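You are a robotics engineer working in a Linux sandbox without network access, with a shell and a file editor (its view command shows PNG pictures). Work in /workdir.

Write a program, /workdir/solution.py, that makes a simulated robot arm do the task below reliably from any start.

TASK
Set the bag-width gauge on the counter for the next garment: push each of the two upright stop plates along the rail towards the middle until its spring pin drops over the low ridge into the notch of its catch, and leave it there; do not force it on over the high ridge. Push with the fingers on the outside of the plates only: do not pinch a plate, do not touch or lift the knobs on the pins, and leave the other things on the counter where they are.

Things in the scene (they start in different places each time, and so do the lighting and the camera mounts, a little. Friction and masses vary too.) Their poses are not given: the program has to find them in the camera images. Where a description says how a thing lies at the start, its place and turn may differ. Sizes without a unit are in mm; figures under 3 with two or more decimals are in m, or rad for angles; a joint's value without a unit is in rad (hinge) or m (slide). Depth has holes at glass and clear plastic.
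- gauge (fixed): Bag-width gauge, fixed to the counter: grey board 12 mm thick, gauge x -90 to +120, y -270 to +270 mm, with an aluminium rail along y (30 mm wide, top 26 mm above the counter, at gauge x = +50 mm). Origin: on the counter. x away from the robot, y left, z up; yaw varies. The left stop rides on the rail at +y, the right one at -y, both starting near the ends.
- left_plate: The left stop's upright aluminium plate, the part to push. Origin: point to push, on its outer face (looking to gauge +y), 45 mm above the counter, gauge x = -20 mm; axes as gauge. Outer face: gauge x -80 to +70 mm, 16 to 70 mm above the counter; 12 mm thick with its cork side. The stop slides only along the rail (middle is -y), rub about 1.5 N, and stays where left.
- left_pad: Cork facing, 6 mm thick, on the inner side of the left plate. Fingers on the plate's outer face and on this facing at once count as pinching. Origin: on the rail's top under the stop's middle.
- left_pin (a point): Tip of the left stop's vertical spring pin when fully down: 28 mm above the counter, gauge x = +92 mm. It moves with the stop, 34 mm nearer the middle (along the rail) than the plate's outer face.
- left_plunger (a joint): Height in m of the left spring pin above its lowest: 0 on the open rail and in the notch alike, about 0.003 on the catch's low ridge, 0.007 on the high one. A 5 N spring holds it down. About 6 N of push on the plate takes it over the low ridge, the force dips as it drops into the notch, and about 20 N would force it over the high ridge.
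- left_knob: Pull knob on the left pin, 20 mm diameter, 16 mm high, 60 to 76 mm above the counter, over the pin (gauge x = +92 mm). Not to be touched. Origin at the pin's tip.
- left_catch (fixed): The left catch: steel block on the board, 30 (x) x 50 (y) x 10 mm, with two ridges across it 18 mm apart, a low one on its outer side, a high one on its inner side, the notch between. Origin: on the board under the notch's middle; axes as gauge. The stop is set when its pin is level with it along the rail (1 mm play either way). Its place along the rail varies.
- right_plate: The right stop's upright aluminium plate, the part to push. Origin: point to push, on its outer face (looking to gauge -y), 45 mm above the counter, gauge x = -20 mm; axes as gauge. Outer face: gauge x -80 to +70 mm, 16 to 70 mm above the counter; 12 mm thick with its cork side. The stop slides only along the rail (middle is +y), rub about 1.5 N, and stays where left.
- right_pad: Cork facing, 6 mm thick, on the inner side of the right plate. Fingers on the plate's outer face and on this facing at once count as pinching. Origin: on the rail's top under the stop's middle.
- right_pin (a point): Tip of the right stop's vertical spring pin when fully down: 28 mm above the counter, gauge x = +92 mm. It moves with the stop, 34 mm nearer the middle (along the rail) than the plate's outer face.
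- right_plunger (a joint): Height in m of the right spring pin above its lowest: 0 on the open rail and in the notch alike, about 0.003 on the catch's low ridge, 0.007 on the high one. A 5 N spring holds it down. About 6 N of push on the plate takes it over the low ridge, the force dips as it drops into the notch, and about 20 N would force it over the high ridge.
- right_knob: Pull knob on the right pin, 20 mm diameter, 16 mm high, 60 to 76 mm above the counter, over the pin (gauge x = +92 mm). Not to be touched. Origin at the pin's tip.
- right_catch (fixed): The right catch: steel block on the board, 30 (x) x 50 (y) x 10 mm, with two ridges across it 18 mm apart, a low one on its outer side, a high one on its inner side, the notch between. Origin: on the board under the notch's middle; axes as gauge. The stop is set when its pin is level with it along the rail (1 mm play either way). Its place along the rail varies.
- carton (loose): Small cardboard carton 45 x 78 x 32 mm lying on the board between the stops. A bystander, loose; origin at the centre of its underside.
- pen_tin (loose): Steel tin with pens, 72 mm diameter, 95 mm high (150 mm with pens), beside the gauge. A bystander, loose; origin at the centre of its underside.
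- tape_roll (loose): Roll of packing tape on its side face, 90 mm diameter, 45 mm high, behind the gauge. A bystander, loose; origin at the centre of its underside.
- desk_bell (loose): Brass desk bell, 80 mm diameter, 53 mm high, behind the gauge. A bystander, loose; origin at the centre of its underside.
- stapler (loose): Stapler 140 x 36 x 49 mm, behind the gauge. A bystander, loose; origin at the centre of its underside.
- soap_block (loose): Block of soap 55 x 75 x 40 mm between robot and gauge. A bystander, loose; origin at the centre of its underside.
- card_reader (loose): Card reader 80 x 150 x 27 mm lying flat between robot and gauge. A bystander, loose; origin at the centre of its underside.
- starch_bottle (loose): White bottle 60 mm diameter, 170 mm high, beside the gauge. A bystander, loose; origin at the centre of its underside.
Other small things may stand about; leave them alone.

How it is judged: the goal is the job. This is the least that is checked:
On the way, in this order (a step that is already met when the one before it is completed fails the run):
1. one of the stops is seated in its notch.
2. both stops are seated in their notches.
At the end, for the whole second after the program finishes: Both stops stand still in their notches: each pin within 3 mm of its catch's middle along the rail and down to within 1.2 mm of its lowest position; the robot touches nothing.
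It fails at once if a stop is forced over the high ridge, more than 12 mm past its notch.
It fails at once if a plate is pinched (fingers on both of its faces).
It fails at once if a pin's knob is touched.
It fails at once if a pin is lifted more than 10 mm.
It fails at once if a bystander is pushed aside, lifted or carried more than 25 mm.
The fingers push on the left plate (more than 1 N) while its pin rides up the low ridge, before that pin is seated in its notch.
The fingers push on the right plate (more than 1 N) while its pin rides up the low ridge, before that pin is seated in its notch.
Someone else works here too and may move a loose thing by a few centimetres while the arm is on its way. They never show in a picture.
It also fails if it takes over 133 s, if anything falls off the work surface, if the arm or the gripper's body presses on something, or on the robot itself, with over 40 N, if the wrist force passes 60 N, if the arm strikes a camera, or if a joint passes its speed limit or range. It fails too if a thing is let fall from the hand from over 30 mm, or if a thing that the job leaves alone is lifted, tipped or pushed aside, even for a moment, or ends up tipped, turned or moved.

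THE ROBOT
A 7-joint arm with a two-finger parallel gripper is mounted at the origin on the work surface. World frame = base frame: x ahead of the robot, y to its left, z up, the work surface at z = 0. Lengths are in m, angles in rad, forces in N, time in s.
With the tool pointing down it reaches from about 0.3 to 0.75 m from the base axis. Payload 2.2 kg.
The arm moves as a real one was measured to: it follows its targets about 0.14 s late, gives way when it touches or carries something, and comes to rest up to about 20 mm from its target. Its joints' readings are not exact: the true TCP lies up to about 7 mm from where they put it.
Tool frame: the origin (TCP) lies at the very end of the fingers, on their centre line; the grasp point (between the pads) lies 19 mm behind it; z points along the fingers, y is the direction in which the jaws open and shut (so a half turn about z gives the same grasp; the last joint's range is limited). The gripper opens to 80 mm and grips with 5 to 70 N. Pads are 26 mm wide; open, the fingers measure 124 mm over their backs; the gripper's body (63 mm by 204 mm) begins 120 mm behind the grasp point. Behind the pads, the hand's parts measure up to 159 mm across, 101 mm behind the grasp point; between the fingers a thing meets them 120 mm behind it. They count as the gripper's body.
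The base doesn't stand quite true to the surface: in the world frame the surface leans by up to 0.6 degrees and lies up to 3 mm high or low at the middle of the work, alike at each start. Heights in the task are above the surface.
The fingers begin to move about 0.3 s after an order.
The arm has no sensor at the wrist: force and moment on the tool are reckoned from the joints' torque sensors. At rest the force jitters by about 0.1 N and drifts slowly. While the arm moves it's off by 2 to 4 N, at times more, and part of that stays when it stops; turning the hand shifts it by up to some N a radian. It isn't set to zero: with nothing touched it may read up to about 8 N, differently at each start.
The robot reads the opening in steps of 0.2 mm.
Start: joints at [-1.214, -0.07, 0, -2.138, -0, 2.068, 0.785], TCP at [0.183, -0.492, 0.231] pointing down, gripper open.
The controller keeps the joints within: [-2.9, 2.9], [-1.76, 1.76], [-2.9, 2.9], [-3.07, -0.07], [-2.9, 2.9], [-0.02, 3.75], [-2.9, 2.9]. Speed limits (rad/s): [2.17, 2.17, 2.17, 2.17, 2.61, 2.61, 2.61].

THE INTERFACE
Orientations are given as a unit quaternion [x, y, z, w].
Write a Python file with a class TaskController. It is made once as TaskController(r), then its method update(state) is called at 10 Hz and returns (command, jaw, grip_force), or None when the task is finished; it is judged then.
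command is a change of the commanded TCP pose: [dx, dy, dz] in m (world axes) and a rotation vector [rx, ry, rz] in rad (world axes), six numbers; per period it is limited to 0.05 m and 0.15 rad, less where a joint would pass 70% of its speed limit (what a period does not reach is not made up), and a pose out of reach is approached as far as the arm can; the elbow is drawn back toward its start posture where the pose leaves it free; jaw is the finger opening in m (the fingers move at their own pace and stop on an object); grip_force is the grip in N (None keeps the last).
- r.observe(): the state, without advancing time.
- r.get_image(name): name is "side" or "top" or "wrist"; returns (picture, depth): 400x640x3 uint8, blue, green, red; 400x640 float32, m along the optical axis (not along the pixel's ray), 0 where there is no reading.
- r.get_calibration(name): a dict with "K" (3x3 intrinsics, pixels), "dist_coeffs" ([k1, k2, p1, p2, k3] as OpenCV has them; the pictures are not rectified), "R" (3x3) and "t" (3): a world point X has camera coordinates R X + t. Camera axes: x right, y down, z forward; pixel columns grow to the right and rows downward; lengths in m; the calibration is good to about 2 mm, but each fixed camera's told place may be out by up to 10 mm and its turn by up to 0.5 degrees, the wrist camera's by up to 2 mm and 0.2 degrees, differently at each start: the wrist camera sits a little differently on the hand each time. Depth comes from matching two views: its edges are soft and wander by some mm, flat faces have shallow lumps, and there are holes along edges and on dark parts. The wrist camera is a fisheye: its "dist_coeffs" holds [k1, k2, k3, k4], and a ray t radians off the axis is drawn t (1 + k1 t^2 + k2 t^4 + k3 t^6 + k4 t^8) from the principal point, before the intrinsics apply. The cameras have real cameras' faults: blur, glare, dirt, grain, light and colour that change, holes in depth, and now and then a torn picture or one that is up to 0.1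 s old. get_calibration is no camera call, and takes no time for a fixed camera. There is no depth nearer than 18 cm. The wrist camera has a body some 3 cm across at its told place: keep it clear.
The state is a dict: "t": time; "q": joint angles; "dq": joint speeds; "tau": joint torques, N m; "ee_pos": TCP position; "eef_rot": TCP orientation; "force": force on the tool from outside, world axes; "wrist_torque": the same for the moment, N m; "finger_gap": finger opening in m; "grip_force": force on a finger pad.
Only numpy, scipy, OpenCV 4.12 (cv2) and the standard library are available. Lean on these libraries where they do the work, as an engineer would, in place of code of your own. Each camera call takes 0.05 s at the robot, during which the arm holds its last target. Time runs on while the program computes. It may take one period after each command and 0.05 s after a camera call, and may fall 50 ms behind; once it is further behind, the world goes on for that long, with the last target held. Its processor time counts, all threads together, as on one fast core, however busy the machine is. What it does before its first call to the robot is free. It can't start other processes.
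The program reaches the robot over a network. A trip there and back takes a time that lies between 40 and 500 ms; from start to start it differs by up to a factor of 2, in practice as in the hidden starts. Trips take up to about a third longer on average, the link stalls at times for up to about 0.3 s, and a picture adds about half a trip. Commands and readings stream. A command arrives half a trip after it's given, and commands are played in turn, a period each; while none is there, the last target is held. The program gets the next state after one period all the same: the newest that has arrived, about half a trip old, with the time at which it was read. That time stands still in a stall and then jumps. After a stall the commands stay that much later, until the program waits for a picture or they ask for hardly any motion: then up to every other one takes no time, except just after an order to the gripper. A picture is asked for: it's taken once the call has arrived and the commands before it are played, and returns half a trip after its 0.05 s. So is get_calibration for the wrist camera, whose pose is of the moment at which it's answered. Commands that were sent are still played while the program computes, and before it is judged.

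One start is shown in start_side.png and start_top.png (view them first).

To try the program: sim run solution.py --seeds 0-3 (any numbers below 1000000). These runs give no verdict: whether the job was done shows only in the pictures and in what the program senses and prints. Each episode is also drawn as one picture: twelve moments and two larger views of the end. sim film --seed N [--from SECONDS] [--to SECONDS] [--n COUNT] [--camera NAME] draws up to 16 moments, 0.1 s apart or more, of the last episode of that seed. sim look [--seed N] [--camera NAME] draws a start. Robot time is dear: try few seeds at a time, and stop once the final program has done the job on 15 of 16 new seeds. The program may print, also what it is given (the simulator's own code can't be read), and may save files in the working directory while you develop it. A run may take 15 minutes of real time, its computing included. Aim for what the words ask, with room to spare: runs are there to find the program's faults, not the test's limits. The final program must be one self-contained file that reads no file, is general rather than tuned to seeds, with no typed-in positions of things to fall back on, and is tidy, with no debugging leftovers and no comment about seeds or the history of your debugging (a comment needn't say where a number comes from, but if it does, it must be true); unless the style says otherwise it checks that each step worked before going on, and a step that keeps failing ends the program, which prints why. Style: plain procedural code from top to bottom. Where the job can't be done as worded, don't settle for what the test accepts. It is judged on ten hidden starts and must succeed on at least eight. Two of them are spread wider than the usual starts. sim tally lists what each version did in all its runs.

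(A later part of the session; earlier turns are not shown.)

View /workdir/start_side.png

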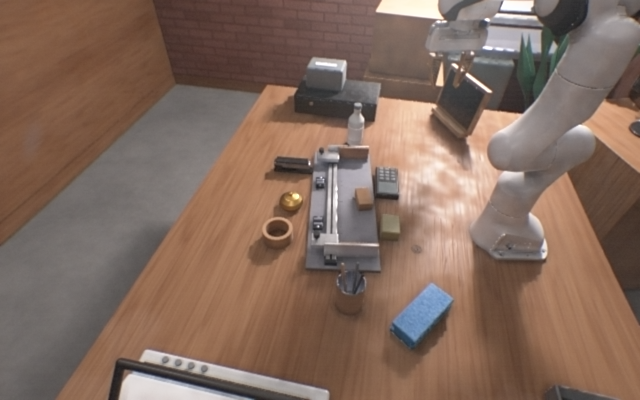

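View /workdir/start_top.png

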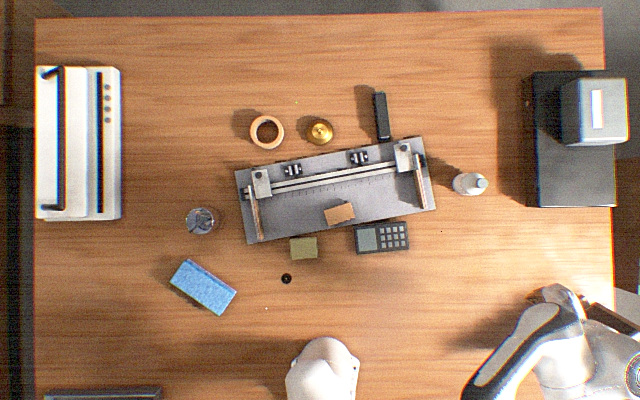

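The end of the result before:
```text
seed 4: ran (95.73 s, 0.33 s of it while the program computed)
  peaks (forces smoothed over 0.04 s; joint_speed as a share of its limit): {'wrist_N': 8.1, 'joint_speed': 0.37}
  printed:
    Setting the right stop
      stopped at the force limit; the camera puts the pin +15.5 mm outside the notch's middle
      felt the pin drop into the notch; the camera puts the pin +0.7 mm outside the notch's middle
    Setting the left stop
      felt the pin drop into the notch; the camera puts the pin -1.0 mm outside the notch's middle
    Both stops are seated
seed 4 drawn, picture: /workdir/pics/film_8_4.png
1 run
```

```bash
cd /workdir; sim run solution.py --seeds 100-107
```

```text
seed 100: ran (67.03 s, 0.38 s of it while the program computed)
  peaks (forces smoothed over 0.04 s; joint_speed as a share of its limit): {'wrist_N': 8.11, 'joint_speed': 0.37}
  printed:
    Setting the right stop
      felt the pin drop into the notch; the camera puts the pin -0.0 mm outside the notch's middle
    Setting the left stop
      felt the pin drop into the notch; the camera puts the pin +0.8 mm outside the notch's middle
    Both stops are seated
seed 101: ran (67.25 s, 0.43 s of it while the program computed)
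  peaks (forces smoothed over 0.04 s; joint_speed as a share of its limit): {'wrist_N': 8.04, 'joint_speed': 0.38}
  printed:
    Setting the right stop
      felt the pin drop into the notch; the camera puts the pin -1.0 mm outside the notch's middle
    Setting the left stop
      felt the pin drop into the notch; the camera puts the pin +0.3 mm outside the notch's middle
    Both stops are seated
seed 102: ran (66.44 s, 0.47 s of it while the program computed)
  peaks (forces smoothed over 0.04 s; joint_speed as a share of its limit): {'wrist_N': 8.25, 'joint_speed': 0.36}
  printed:
    Setting the right stop
      felt the pin drop into the notch; the camera puts the pin -0.2 mm outside the notch's middle
    Setting the left stop
      felt the pin drop into the notch; the camera puts the pin -1.3 mm outside the notch's middle
    Both stops are seated
seed 103: ran (68.06 s, 0.38 s of it while the program computed)
  peaks (forces smoothed over 0.04 s; joint_speed as a share of its limit): {'wrist_N': 9.04, 'joint_speed': 0.37}
  printed:
    Setting the right stop
      felt the pin drop into the notch; the camera puts the pin +0.8 mm outside the notch's middle
    Setting the left stop
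      felt the pin drop into the notch; the camera puts the pin -0.8 mm outside the notch's middle
    Both stops are seated
seed 104: ran (63.98 s, 0.41 s of it while the program computed)
  peaks (forces smoothed over 0.04 s; joint_speed as a share of its limit): {'wrist_N': 8.24, 'joint_speed': 0.35}
  printed:
    Setting the right stop
      felt the pin drop into the notch; the camera puts the pin -1.0 mm outside the notch's middle
    Setting the left stop
      felt the pin drop into the notch; the camera puts the pin -0.2 mm outside the notch's middle
    Both stops are seated
seed 105: ran (68.41 s, 0.29 s of it while the program computed)
  peaks (forces smoothed over 0.04 s; joint_speed as a share of its limit): {'wrist_N': 9.17, 'joint_speed': 0.37}
  printed:
    Setting the right stop
      felt the pin drop into the notch; the camera puts the pin -0.3 mm outside the notch's middle
    Setting the left stop
      felt the pin drop into the notch; the camera puts the pin -1.1 mm outside the notch's middle
    Both stops are seated
seed 106: ran (65.36 s, 0.36 s of it while the program computed)
  peaks (forces smoothed over 0.04 s; joint_speed as a share of its limit): {'wrist_N': 8.16, 'joint_speed': 0.37}
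  printed:
    Setting the right stop
      felt the pin drop into the notch; the camera puts the pin -2.2 mm outside the notch's middle
    Setting the left stop
      felt the pin drop into the notch; the camera puts the pin -0.3 mm outside the notch's middle
    Both stops are seated
seed 107: ran (65.92 s, 0.37 s of it while the program computed)
  peaks (forces smoothed over 0.04 s; joint_speed as a share of its limit): {'wrist_N': 8.09, 'joint_speed': 0.36}
  printed:
    Setting the right stop
      felt the pin drop into the notch; the camera puts the pin +0.1 mm outside the notch's middle
    Setting the left stop
      felt the pin drop into the notch; the camera puts the pin -1.4 mm outside the notch's middle
    Both stops are seated
seed 100 drawn, picture: /workdir/pics/film_16_100.png
seed 101 drawn, picture: /workdir/pics/film_16_101.png
seed 102 drawn, picture: /workdir/pics/film_16_102.png
seed 103 drawn, picture: /workdir/pics/film_16_103.png
seed 104 drawn, picture: /workdir/pics/film_16_104.png
seed 105 drawn, picture: /workdir/pics/film_16_105.png
seed 106 drawn, picture: /workdir/pics/film_16_106.png
seed 107 drawn, picture: /workdir/pics/film_16_107.png
8 run
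```

```bash
cd /workdir; cat > mont.py <<'E'
import cv2,numpy as np,sys,glob
rows=[]
for s in range(int(sys.argv[1]),int(sys.argv[2])+1):
    f=cv2.imread(glob.glob(f'pics/film_*_{s}.png')[0])
    z=lambda a:cv2.resize(a,(400,300),interpolation=cv2.INTER_CUBIC)
    rows.append(np.hstack([z(f[30:195,50:270]),z(f[480:645,950:1170]),z(f[675:,:600]),z(f[740:1040,700:1100])]))
cv2.imwrite('m.png',np.vstack(rows[:4]));cv2.imwrite('m2.png',np.vstack(rows[4:]))
E
python3 mont.py 100 107; sim film --seed 105 --from 14 --to 62 --n 12 --camera wrist
```

View /workdir/m.png

View /workdir/m2.png

```text
picture: /workdir/pics/part_0_105.png
```

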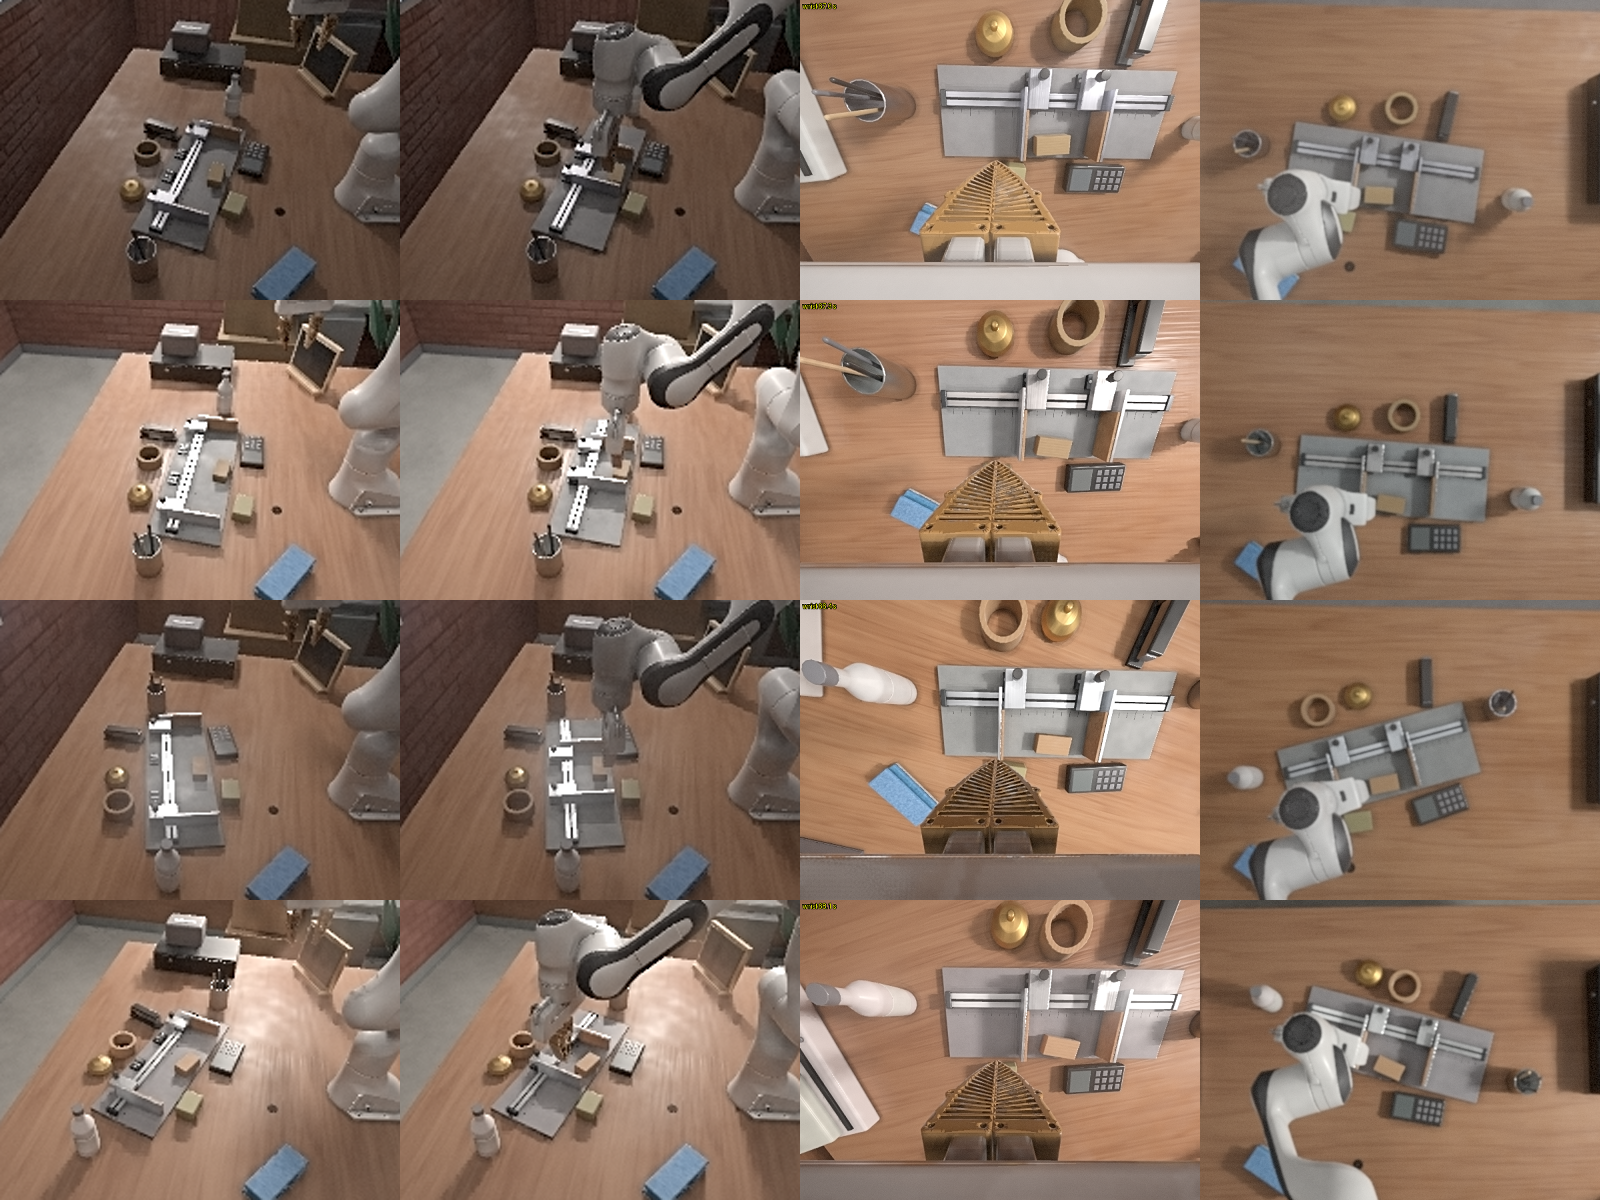

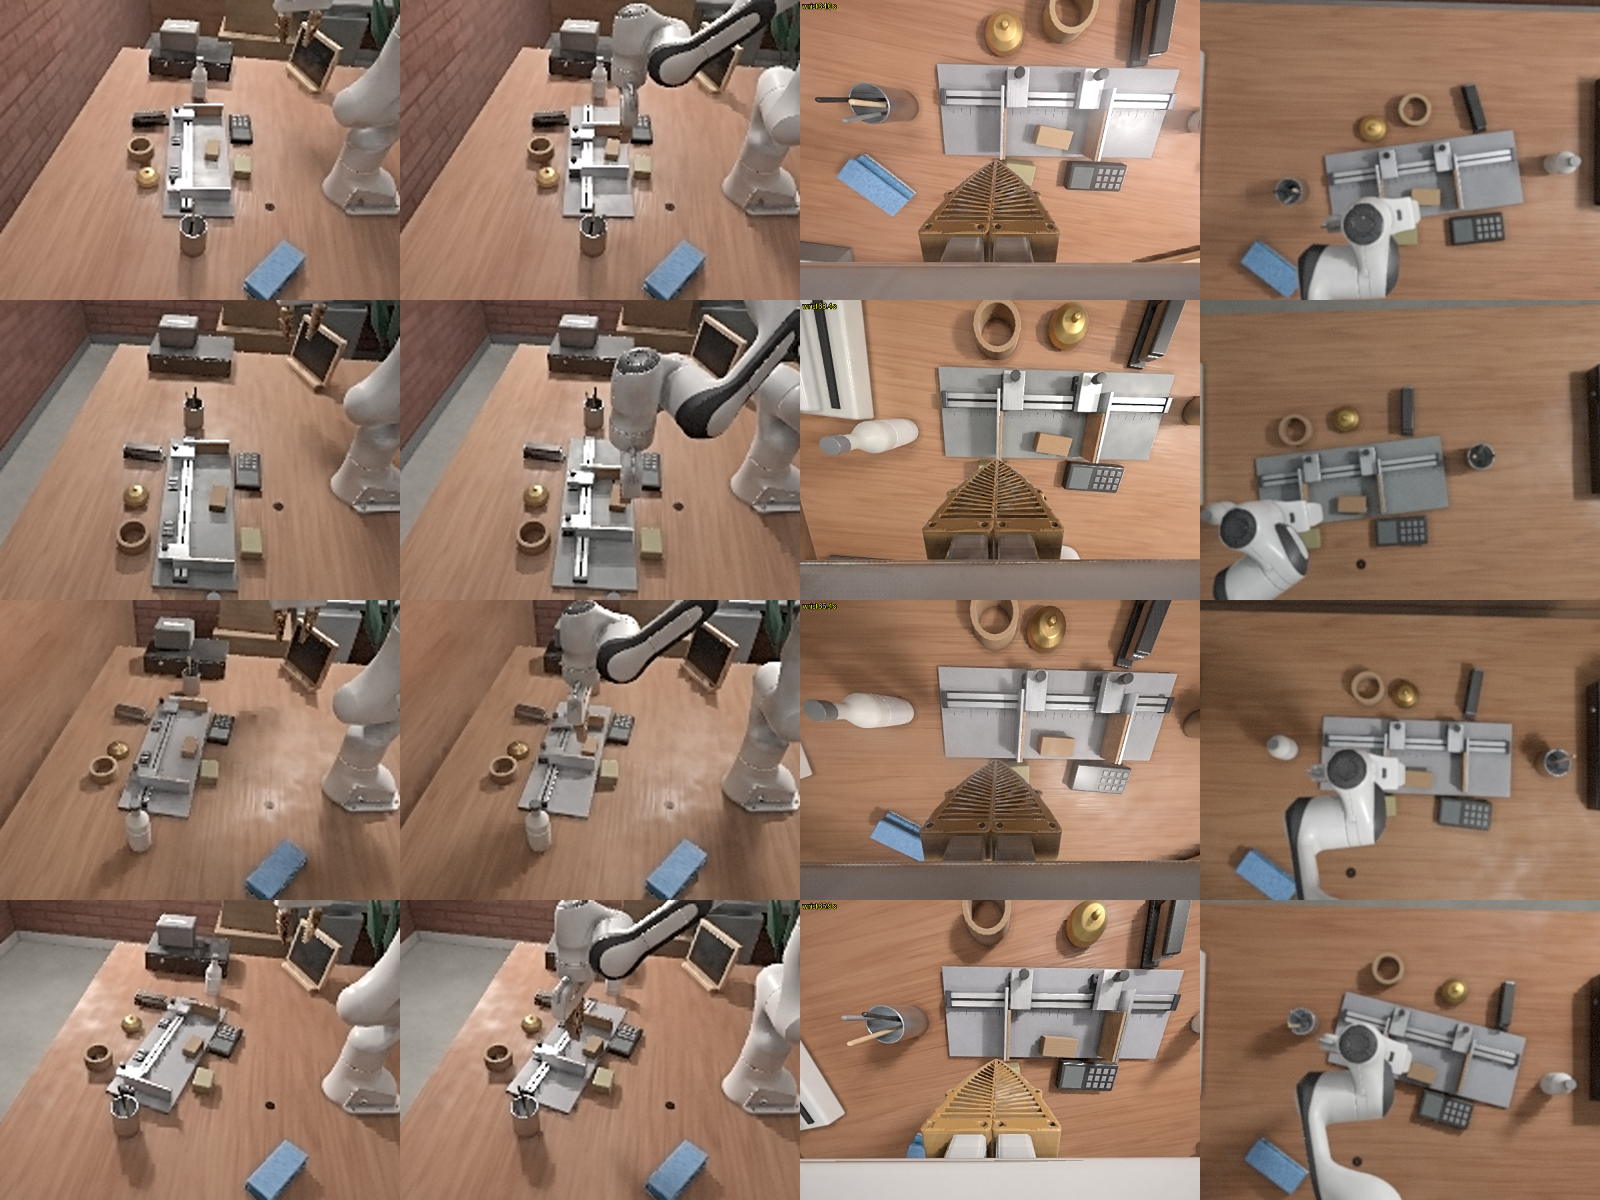

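View /workdir/pics/part_0_105.png

```bash
cd /workdir; sim run solution.py --seeds 108-115 | grep -v -e Setting -e printed -e drawn; python3 mont.py 108 115; sim tally
```

View /workdir/m.png

View /workdir/m2.png

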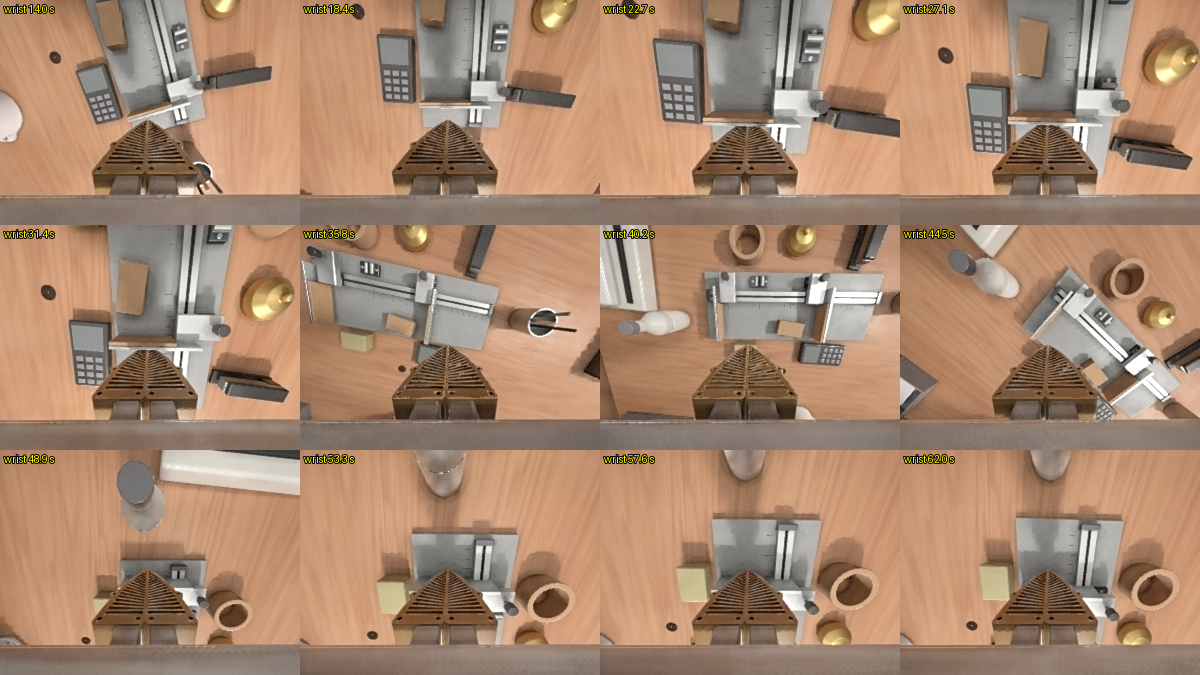

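```text
seed 108: ran (66.24 s, 0.39 s of it while the program computed)
  peaks (forces smoothed over 0.04 s; joint_speed as a share of its limit): {'wrist_N': 8.42, 'joint_speed': 0.37}
      felt the pin drop into the notch; the camera puts the pin -0.1 mm outside the notch's middle
      felt the pin drop into the notch; the camera puts the pin -0.4 mm outside the notch's middle
    Both stops are seated
seed 109: ran (66.63 s, 0.41 s of it while the program computed)
  peaks (forces smoothed over 0.04 s; joint_speed as a share of its limit): {'wrist_N': 8.34, 'joint_speed': 0.37}
      felt the pin drop into the notch; the camera puts the pin -1.2 mm outside the notch's middle
      felt the pin drop into the notch; the camera puts the pin +1.0 mm outside the notch's middle
    Both stops are seated
seed 110: ran (65.05 s, 0.4 s of it while the program computed)
  peaks (forces smoothed over 0.04 s; joint_speed as a share of its limit): {'wrist_N': 8.67, 'joint_speed': 0.36}
      felt the pin drop into the notch; the camera puts the pin -0.4 mm outside the notch's middle
      felt the pin drop into the notch; the camera puts the pin -0.9 mm outside the notch's middle
    Both stops are seated
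seed 111: ran (66.06 s, 0.37 s of it while the program computed)
  peaks (forces smoothed over 0.04 s; joint_speed as a share of its limit): {'wrist_N': 8.27, 'joint_speed': 0.35}
      felt the pin drop into the notch; the camera puts the pin -0.6 mm outside the notch's middle
      felt the pin drop into the notch; the camera puts the pin +0.4 mm outside the notch's middle
    Both stops are seated
seed 112: ran (68.08 s, 0.42 s of it while the program computed)
  peaks (forces smoothed over 0.04 s; joint_speed as a share of its limit): {'wrist_N': 8.29, 'joint_speed': 0.37}
      felt the pin drop into the notch; the camera puts the pin +0.7 mm outside the notch's middle
      felt the pin drop into the notch; the camera puts the pin -0.2 mm outside the notch's middle
    Both stops are seated
seed 113: ran (68.85 s, 0.44 s of it while the program computed)
  peaks (forces smoothed over 0.04 s; joint_speed as a share of its limit): {'wrist_N': 8.62, 'joint_speed': 0.37}
      felt the pin drop into the notch; the camera puts the pin -0.5 mm outside the notch's middle
      felt the pin drop into the notch; the camera puts the pin -0.3 mm outside the notch's middle
    Both stops are seated
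seed 114: ran (66.78 s, 0.38 s of it while the program computed)
  peaks (forces smoothed over 0.04 s; joint_speed as a share of its limit): {'wrist_N': 8.16, 'joint_speed': 0.39}
      felt the pin drop into the notch; the camera puts the pin +0.7 mm outside the notch's middle
      felt the pin drop into the notch; the camera puts the pin -1.4 mm outside the notch's middle
    Both stops are seated
seed 115: ran (63.94 s, 0.38 s of it while the program computed)
  peaks (forces smoothed over 0.04 s; joint_speed as a share of its limit): {'wrist_N': 8.27, 'joint_speed': 0.36}
      felt the pin drop into the notch; the camera puts the pin -1.0 mm outside the notch's middle
      felt the pin drop into the notch; the camera puts the pin -0.4 mm outside the notch's middle
    Both stops are seated
8 run
version 1, probe.py: 1 runs, on seeds 0; peak wrist force 1 N, highest fall 0 mm, largest shift of a thing to be left alone 0 mm
version 2, dev.py: 2 runs, on seeds 0-1; peak wrist force 15 N, highest fall 0 mm, largest shift of a thing to be left alone 0 mm
version 3, dev.py: 4 runs, on seeds 2-5; peak wrist force 9 N, highest fall 0 mm, largest shift of a thing to be left alone 0 mm
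version 4, dev.py: 1 runs, on seeds 4; peak wrist force 8 N, highest fall 0 mm, largest shift of a thing to be left alone 0 mm
version 5, solution.py as it stands: 16 runs, on seeds 100-115; peak wrist force 9 N, highest fall 0 mm, largest shift of a thing to be left alone 0 mm
```

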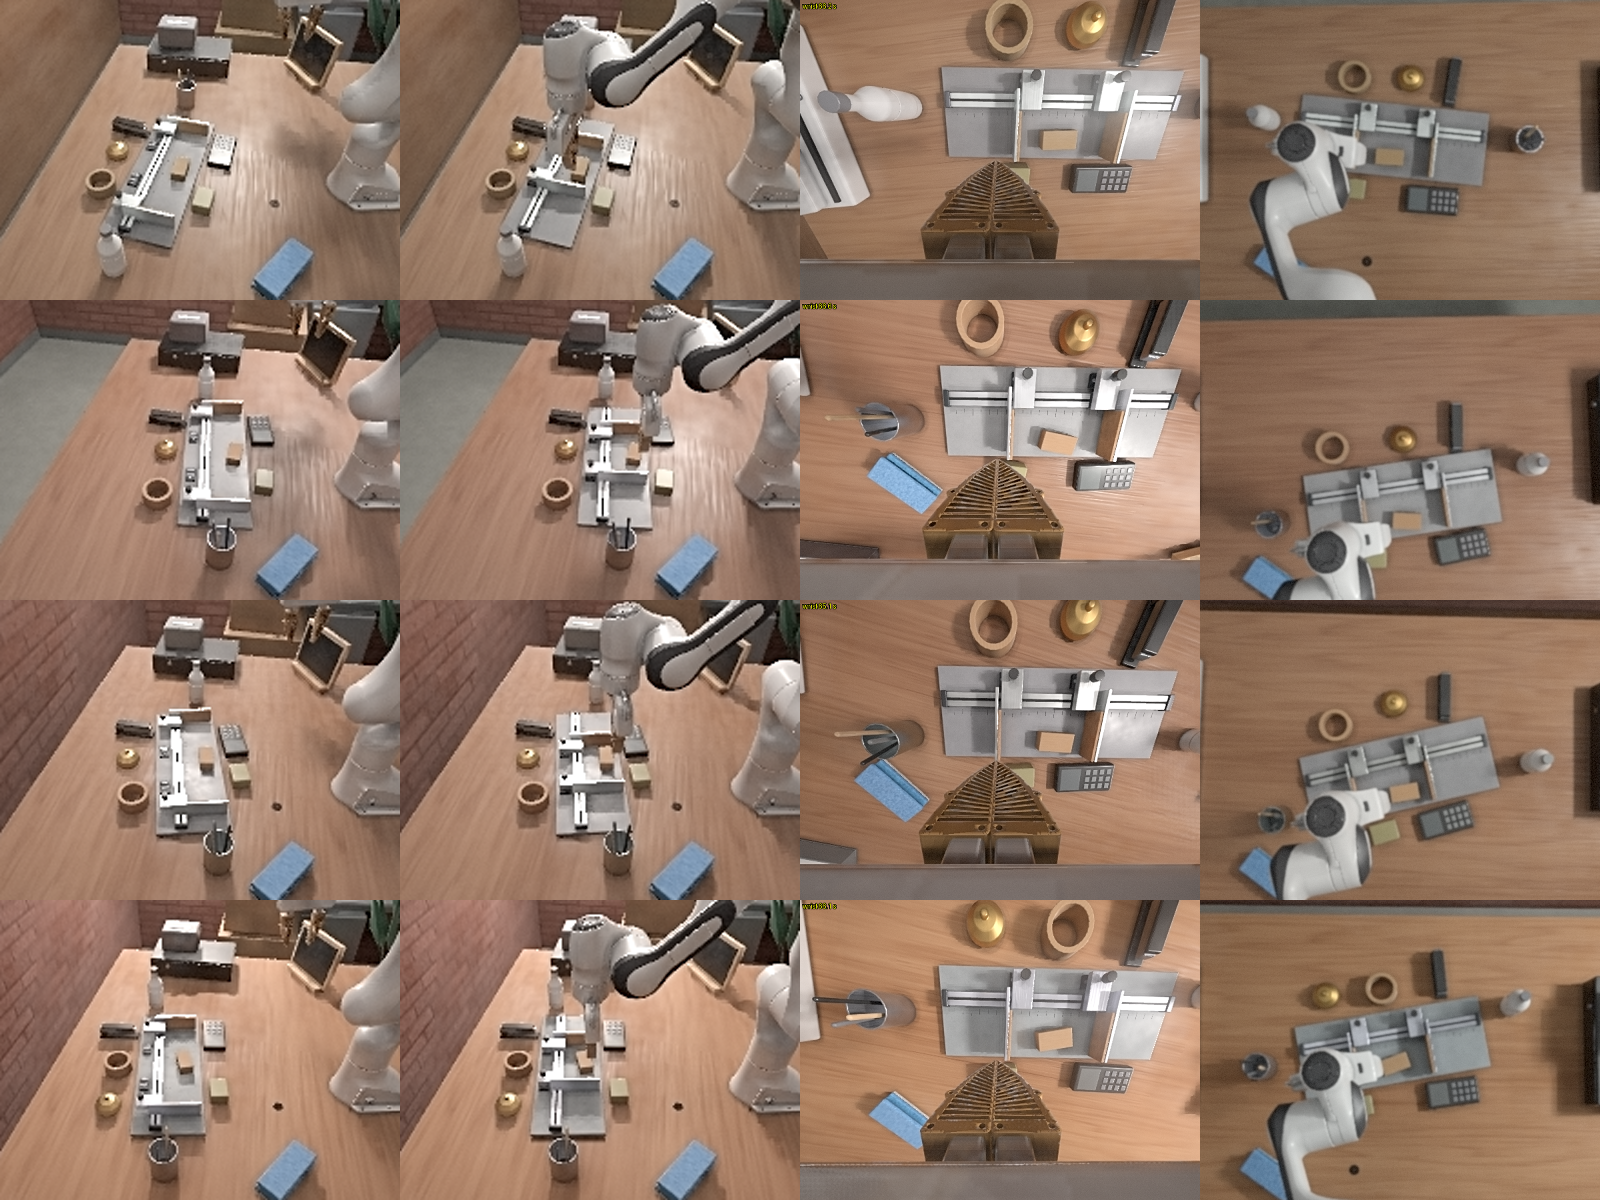

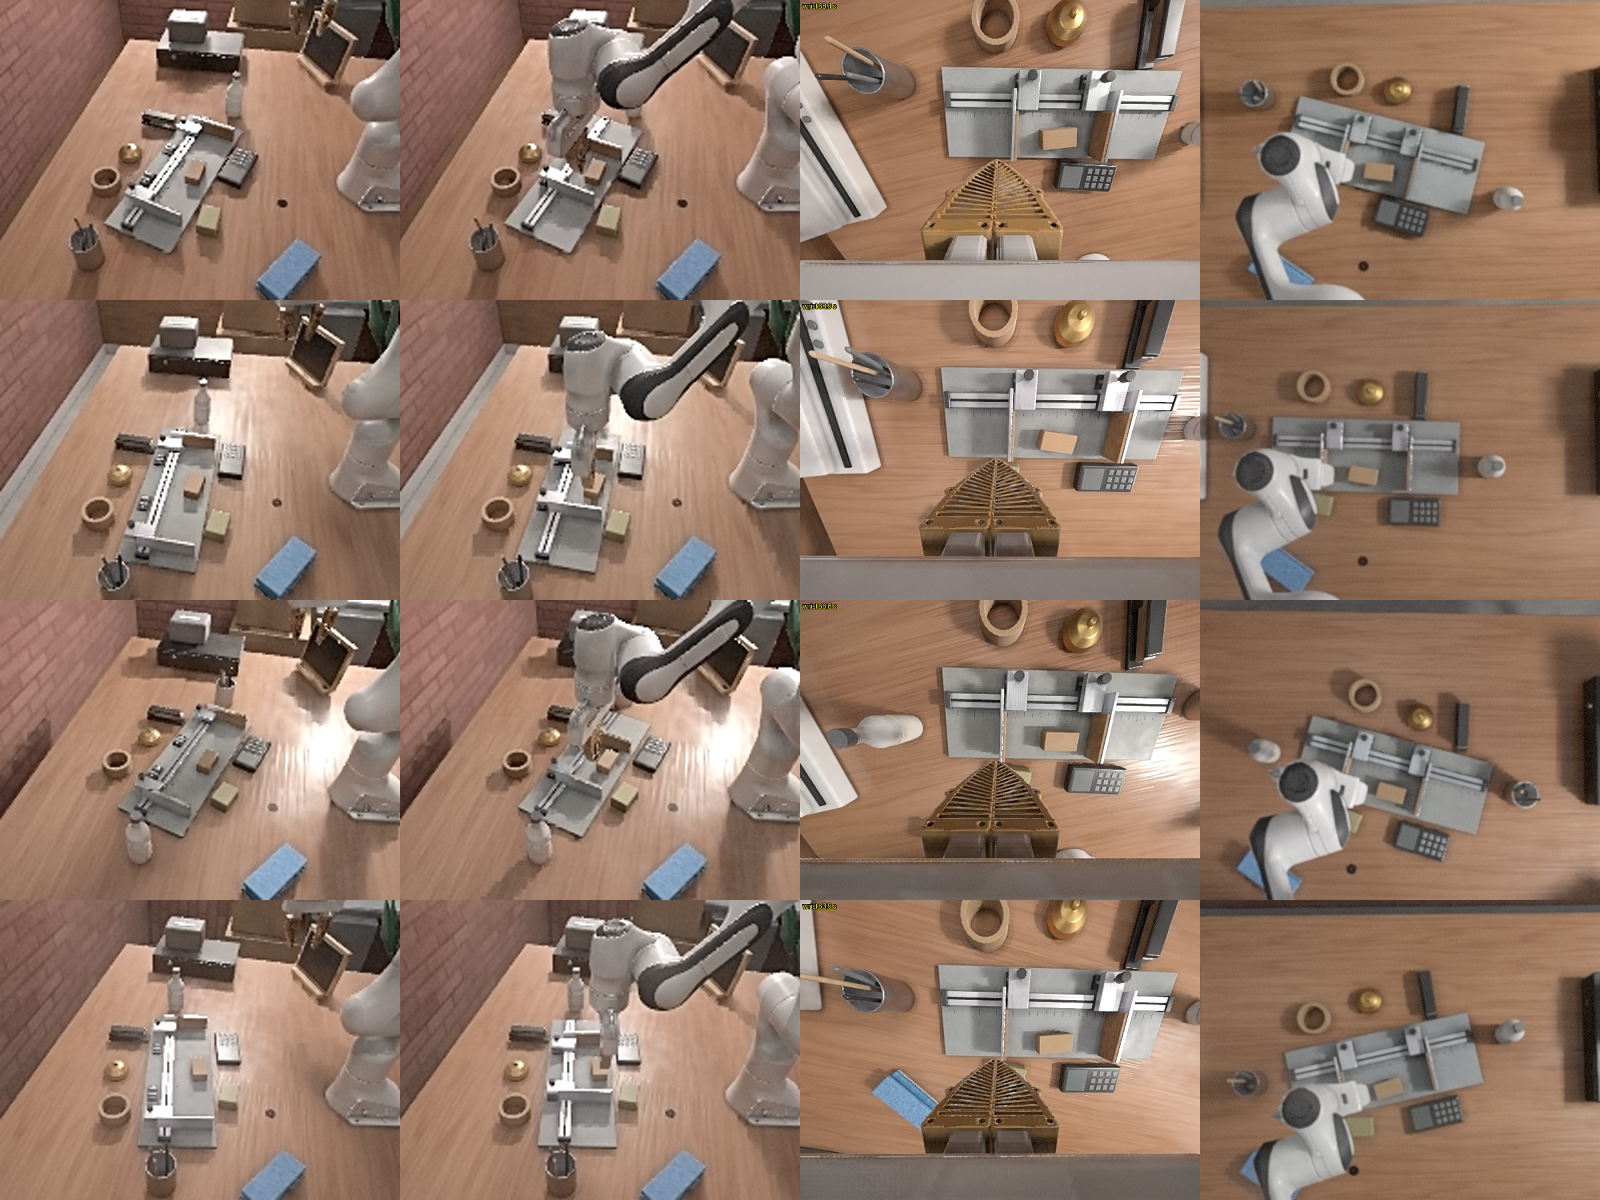

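```bash
cd /workdir; grep -n -i -e print -e trace -e seed -e 'open(' solution.py; sed -n '/^def push_plate/,$p' solution.py; rm -rf d dev.py probe.py wrap.txt t.py t2.py t3.py v.py lib.py plot.py mont.py m.png m2.png __pycache__; ls
```

```text
346:        print(f"  {ending}; the camera puts the pin {1000 * short:+.1f} mm outside the notch's middle")
360:            print(f"Setting the {name} stop")
362:        print("Both stops are seated")
364:        print(f"Giving up: {failure}")
def push_plate(arm, gauge, side, notch):
    """Push until the stop has passed the low ridge and meets the high one, then back off. Says how it ended."""
    inward = np.r_[turn(gauge.yaw) @ [0, -side], 0]
    seat = notch + PIN_TO_FACE + FINGER_HALF_WIDTH
    deadline = arm.state["t"] + 35
    sliding_forces = [-inward @ arm.state["force"]]
    times, distances = [], []
    ridge = None
    while True:
        y = to_gauge(gauge, arm.state["ee_pos"])[1]
        to_go = side * y - seat
        times.append(arm.state["t"])
        distances.append(to_go)
        stalled = np.interp(times[-1] - 0.5, times, distances) - to_go < 0.0012
        force = -inward @ arm.state["force"]
        if to_go > RIDGE_ZONE and not stalled:
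            sliding_forces.append(force)
        resistance = force - np.median(sliding_forces[-15:])

        if stalled and resistance > RIDGE_FORCE and to_go < RIDGE_ZONE:
            if ridge is None or to_go > NOTCH_ZONE:
                ridge = to_go
            elif ridge - to_go > NOTCH_ZONE:
                ending = "felt the pin drop into the notch"
                break
        if resistance > FORCE_LIMIT:
            ending = "stopped at the force limit"
            break
        if to_go < -NOTCH_ZONE or times[-1] > deadline:
            ending = "stopped without meeting the high ridge"
            break

        off_line = to_world(gauge, PUSH_X, y, PUSH_HEIGHT) - arm.state["ee_pos"]
        speed = FAST_SPEED if to_go > SLOW_ZONE and resistance < 2 * RIDGE_FORCE else SLOW_SPEED
        yield from step(arm, arm.position + inward * speed * PERIOD + 0.04 * off_line, arm.rotation)
    yield from glide(arm, arm.position - 0.04 * inward, arm.rotation, 0.08)
    return ending


def measure_shortfall(r, arm, gauge, side, notch):
    """How far the pin stands outside the notch. A reading that says 'not seated' is taken again from elsewhere."""
    readings = []
    for shift in LOOK_SHIFTS:
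        view = yield from look(r, arm, gauge, side * LOOK_Y, LOOK_HEIGHT, shift)
        face = find_face(view, gauge, side)
        if face is None:
            continue
        readings.append(face - PIN_TO_FACE - notch)
        if abs(readings[-1]) < SEAT_TOLERANCE:
            return readings[-1]
    if not readings:
        raise Failure("the plate is not seen after the push")
    return np.median(readings)


def set_stop(r, arm, gauge, side, overview):
    """Seat one stop. Every attempt starts from where the plate first stood, so the push has a run-up."""
    face, notch = yield from measure_stop(r, arm, gauge, side, overview)
    for _ in range(ATTEMPTS):
        ending = "the fingers did not get down beside the plate"
        if (yield from lower_fingers(arm, gauge, side, face)):
            ending = yield from push_plate(arm, gauge, side, notch)
        yield from glide(arm, arm.position + [0, 0, 0.08], arm.rotation, 0.15)
        short = yield from measure_shortfall(r, arm, gauge, side, notch)
        print(f"  {ending}; the camera puts the pin {1000 * short:+.1f} mm outside the notch's middle")
        if abs(short) < SEAT_TOLERANCE:
            return
        if short < 0:
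            raise Failure("the stop stands past its notch")
    raise Failure(f"the stop is not seated after {ATTEMPTS} attempts")


def job(r, arm):
    try:
        gauge, overview = yield from locate_gauge(r, arm)
        if arm.state["finger_gap"] > 0.005:
            raise Failure("the fingers did not shut")
        for name, side in (("right", -1), ("left", 1)):
            print(f"Setting the {name} stop")
            yield from set_stop(r, arm, gauge, side, overview)
        print("Both stops are seated")
    except Failure as failure:
        print(f"Giving up: {failure}")


class TaskController:
    def __init__(self, r):
        state = r.observe()
        self.arm = SimpleNamespace(state=state, position=np.array(state["ee_pos"]),
                                   rotation=Rotation.from_quat(state["eef_rot"]))
        self.commands = job(r, self.arm)

    def update(self, state):
        self.arm.state = state
        command = next(self.commands, None)
        return None if command is None else (command, 0.0, GRIP)
pics
solution.py
start_side.png
start_top.png
```

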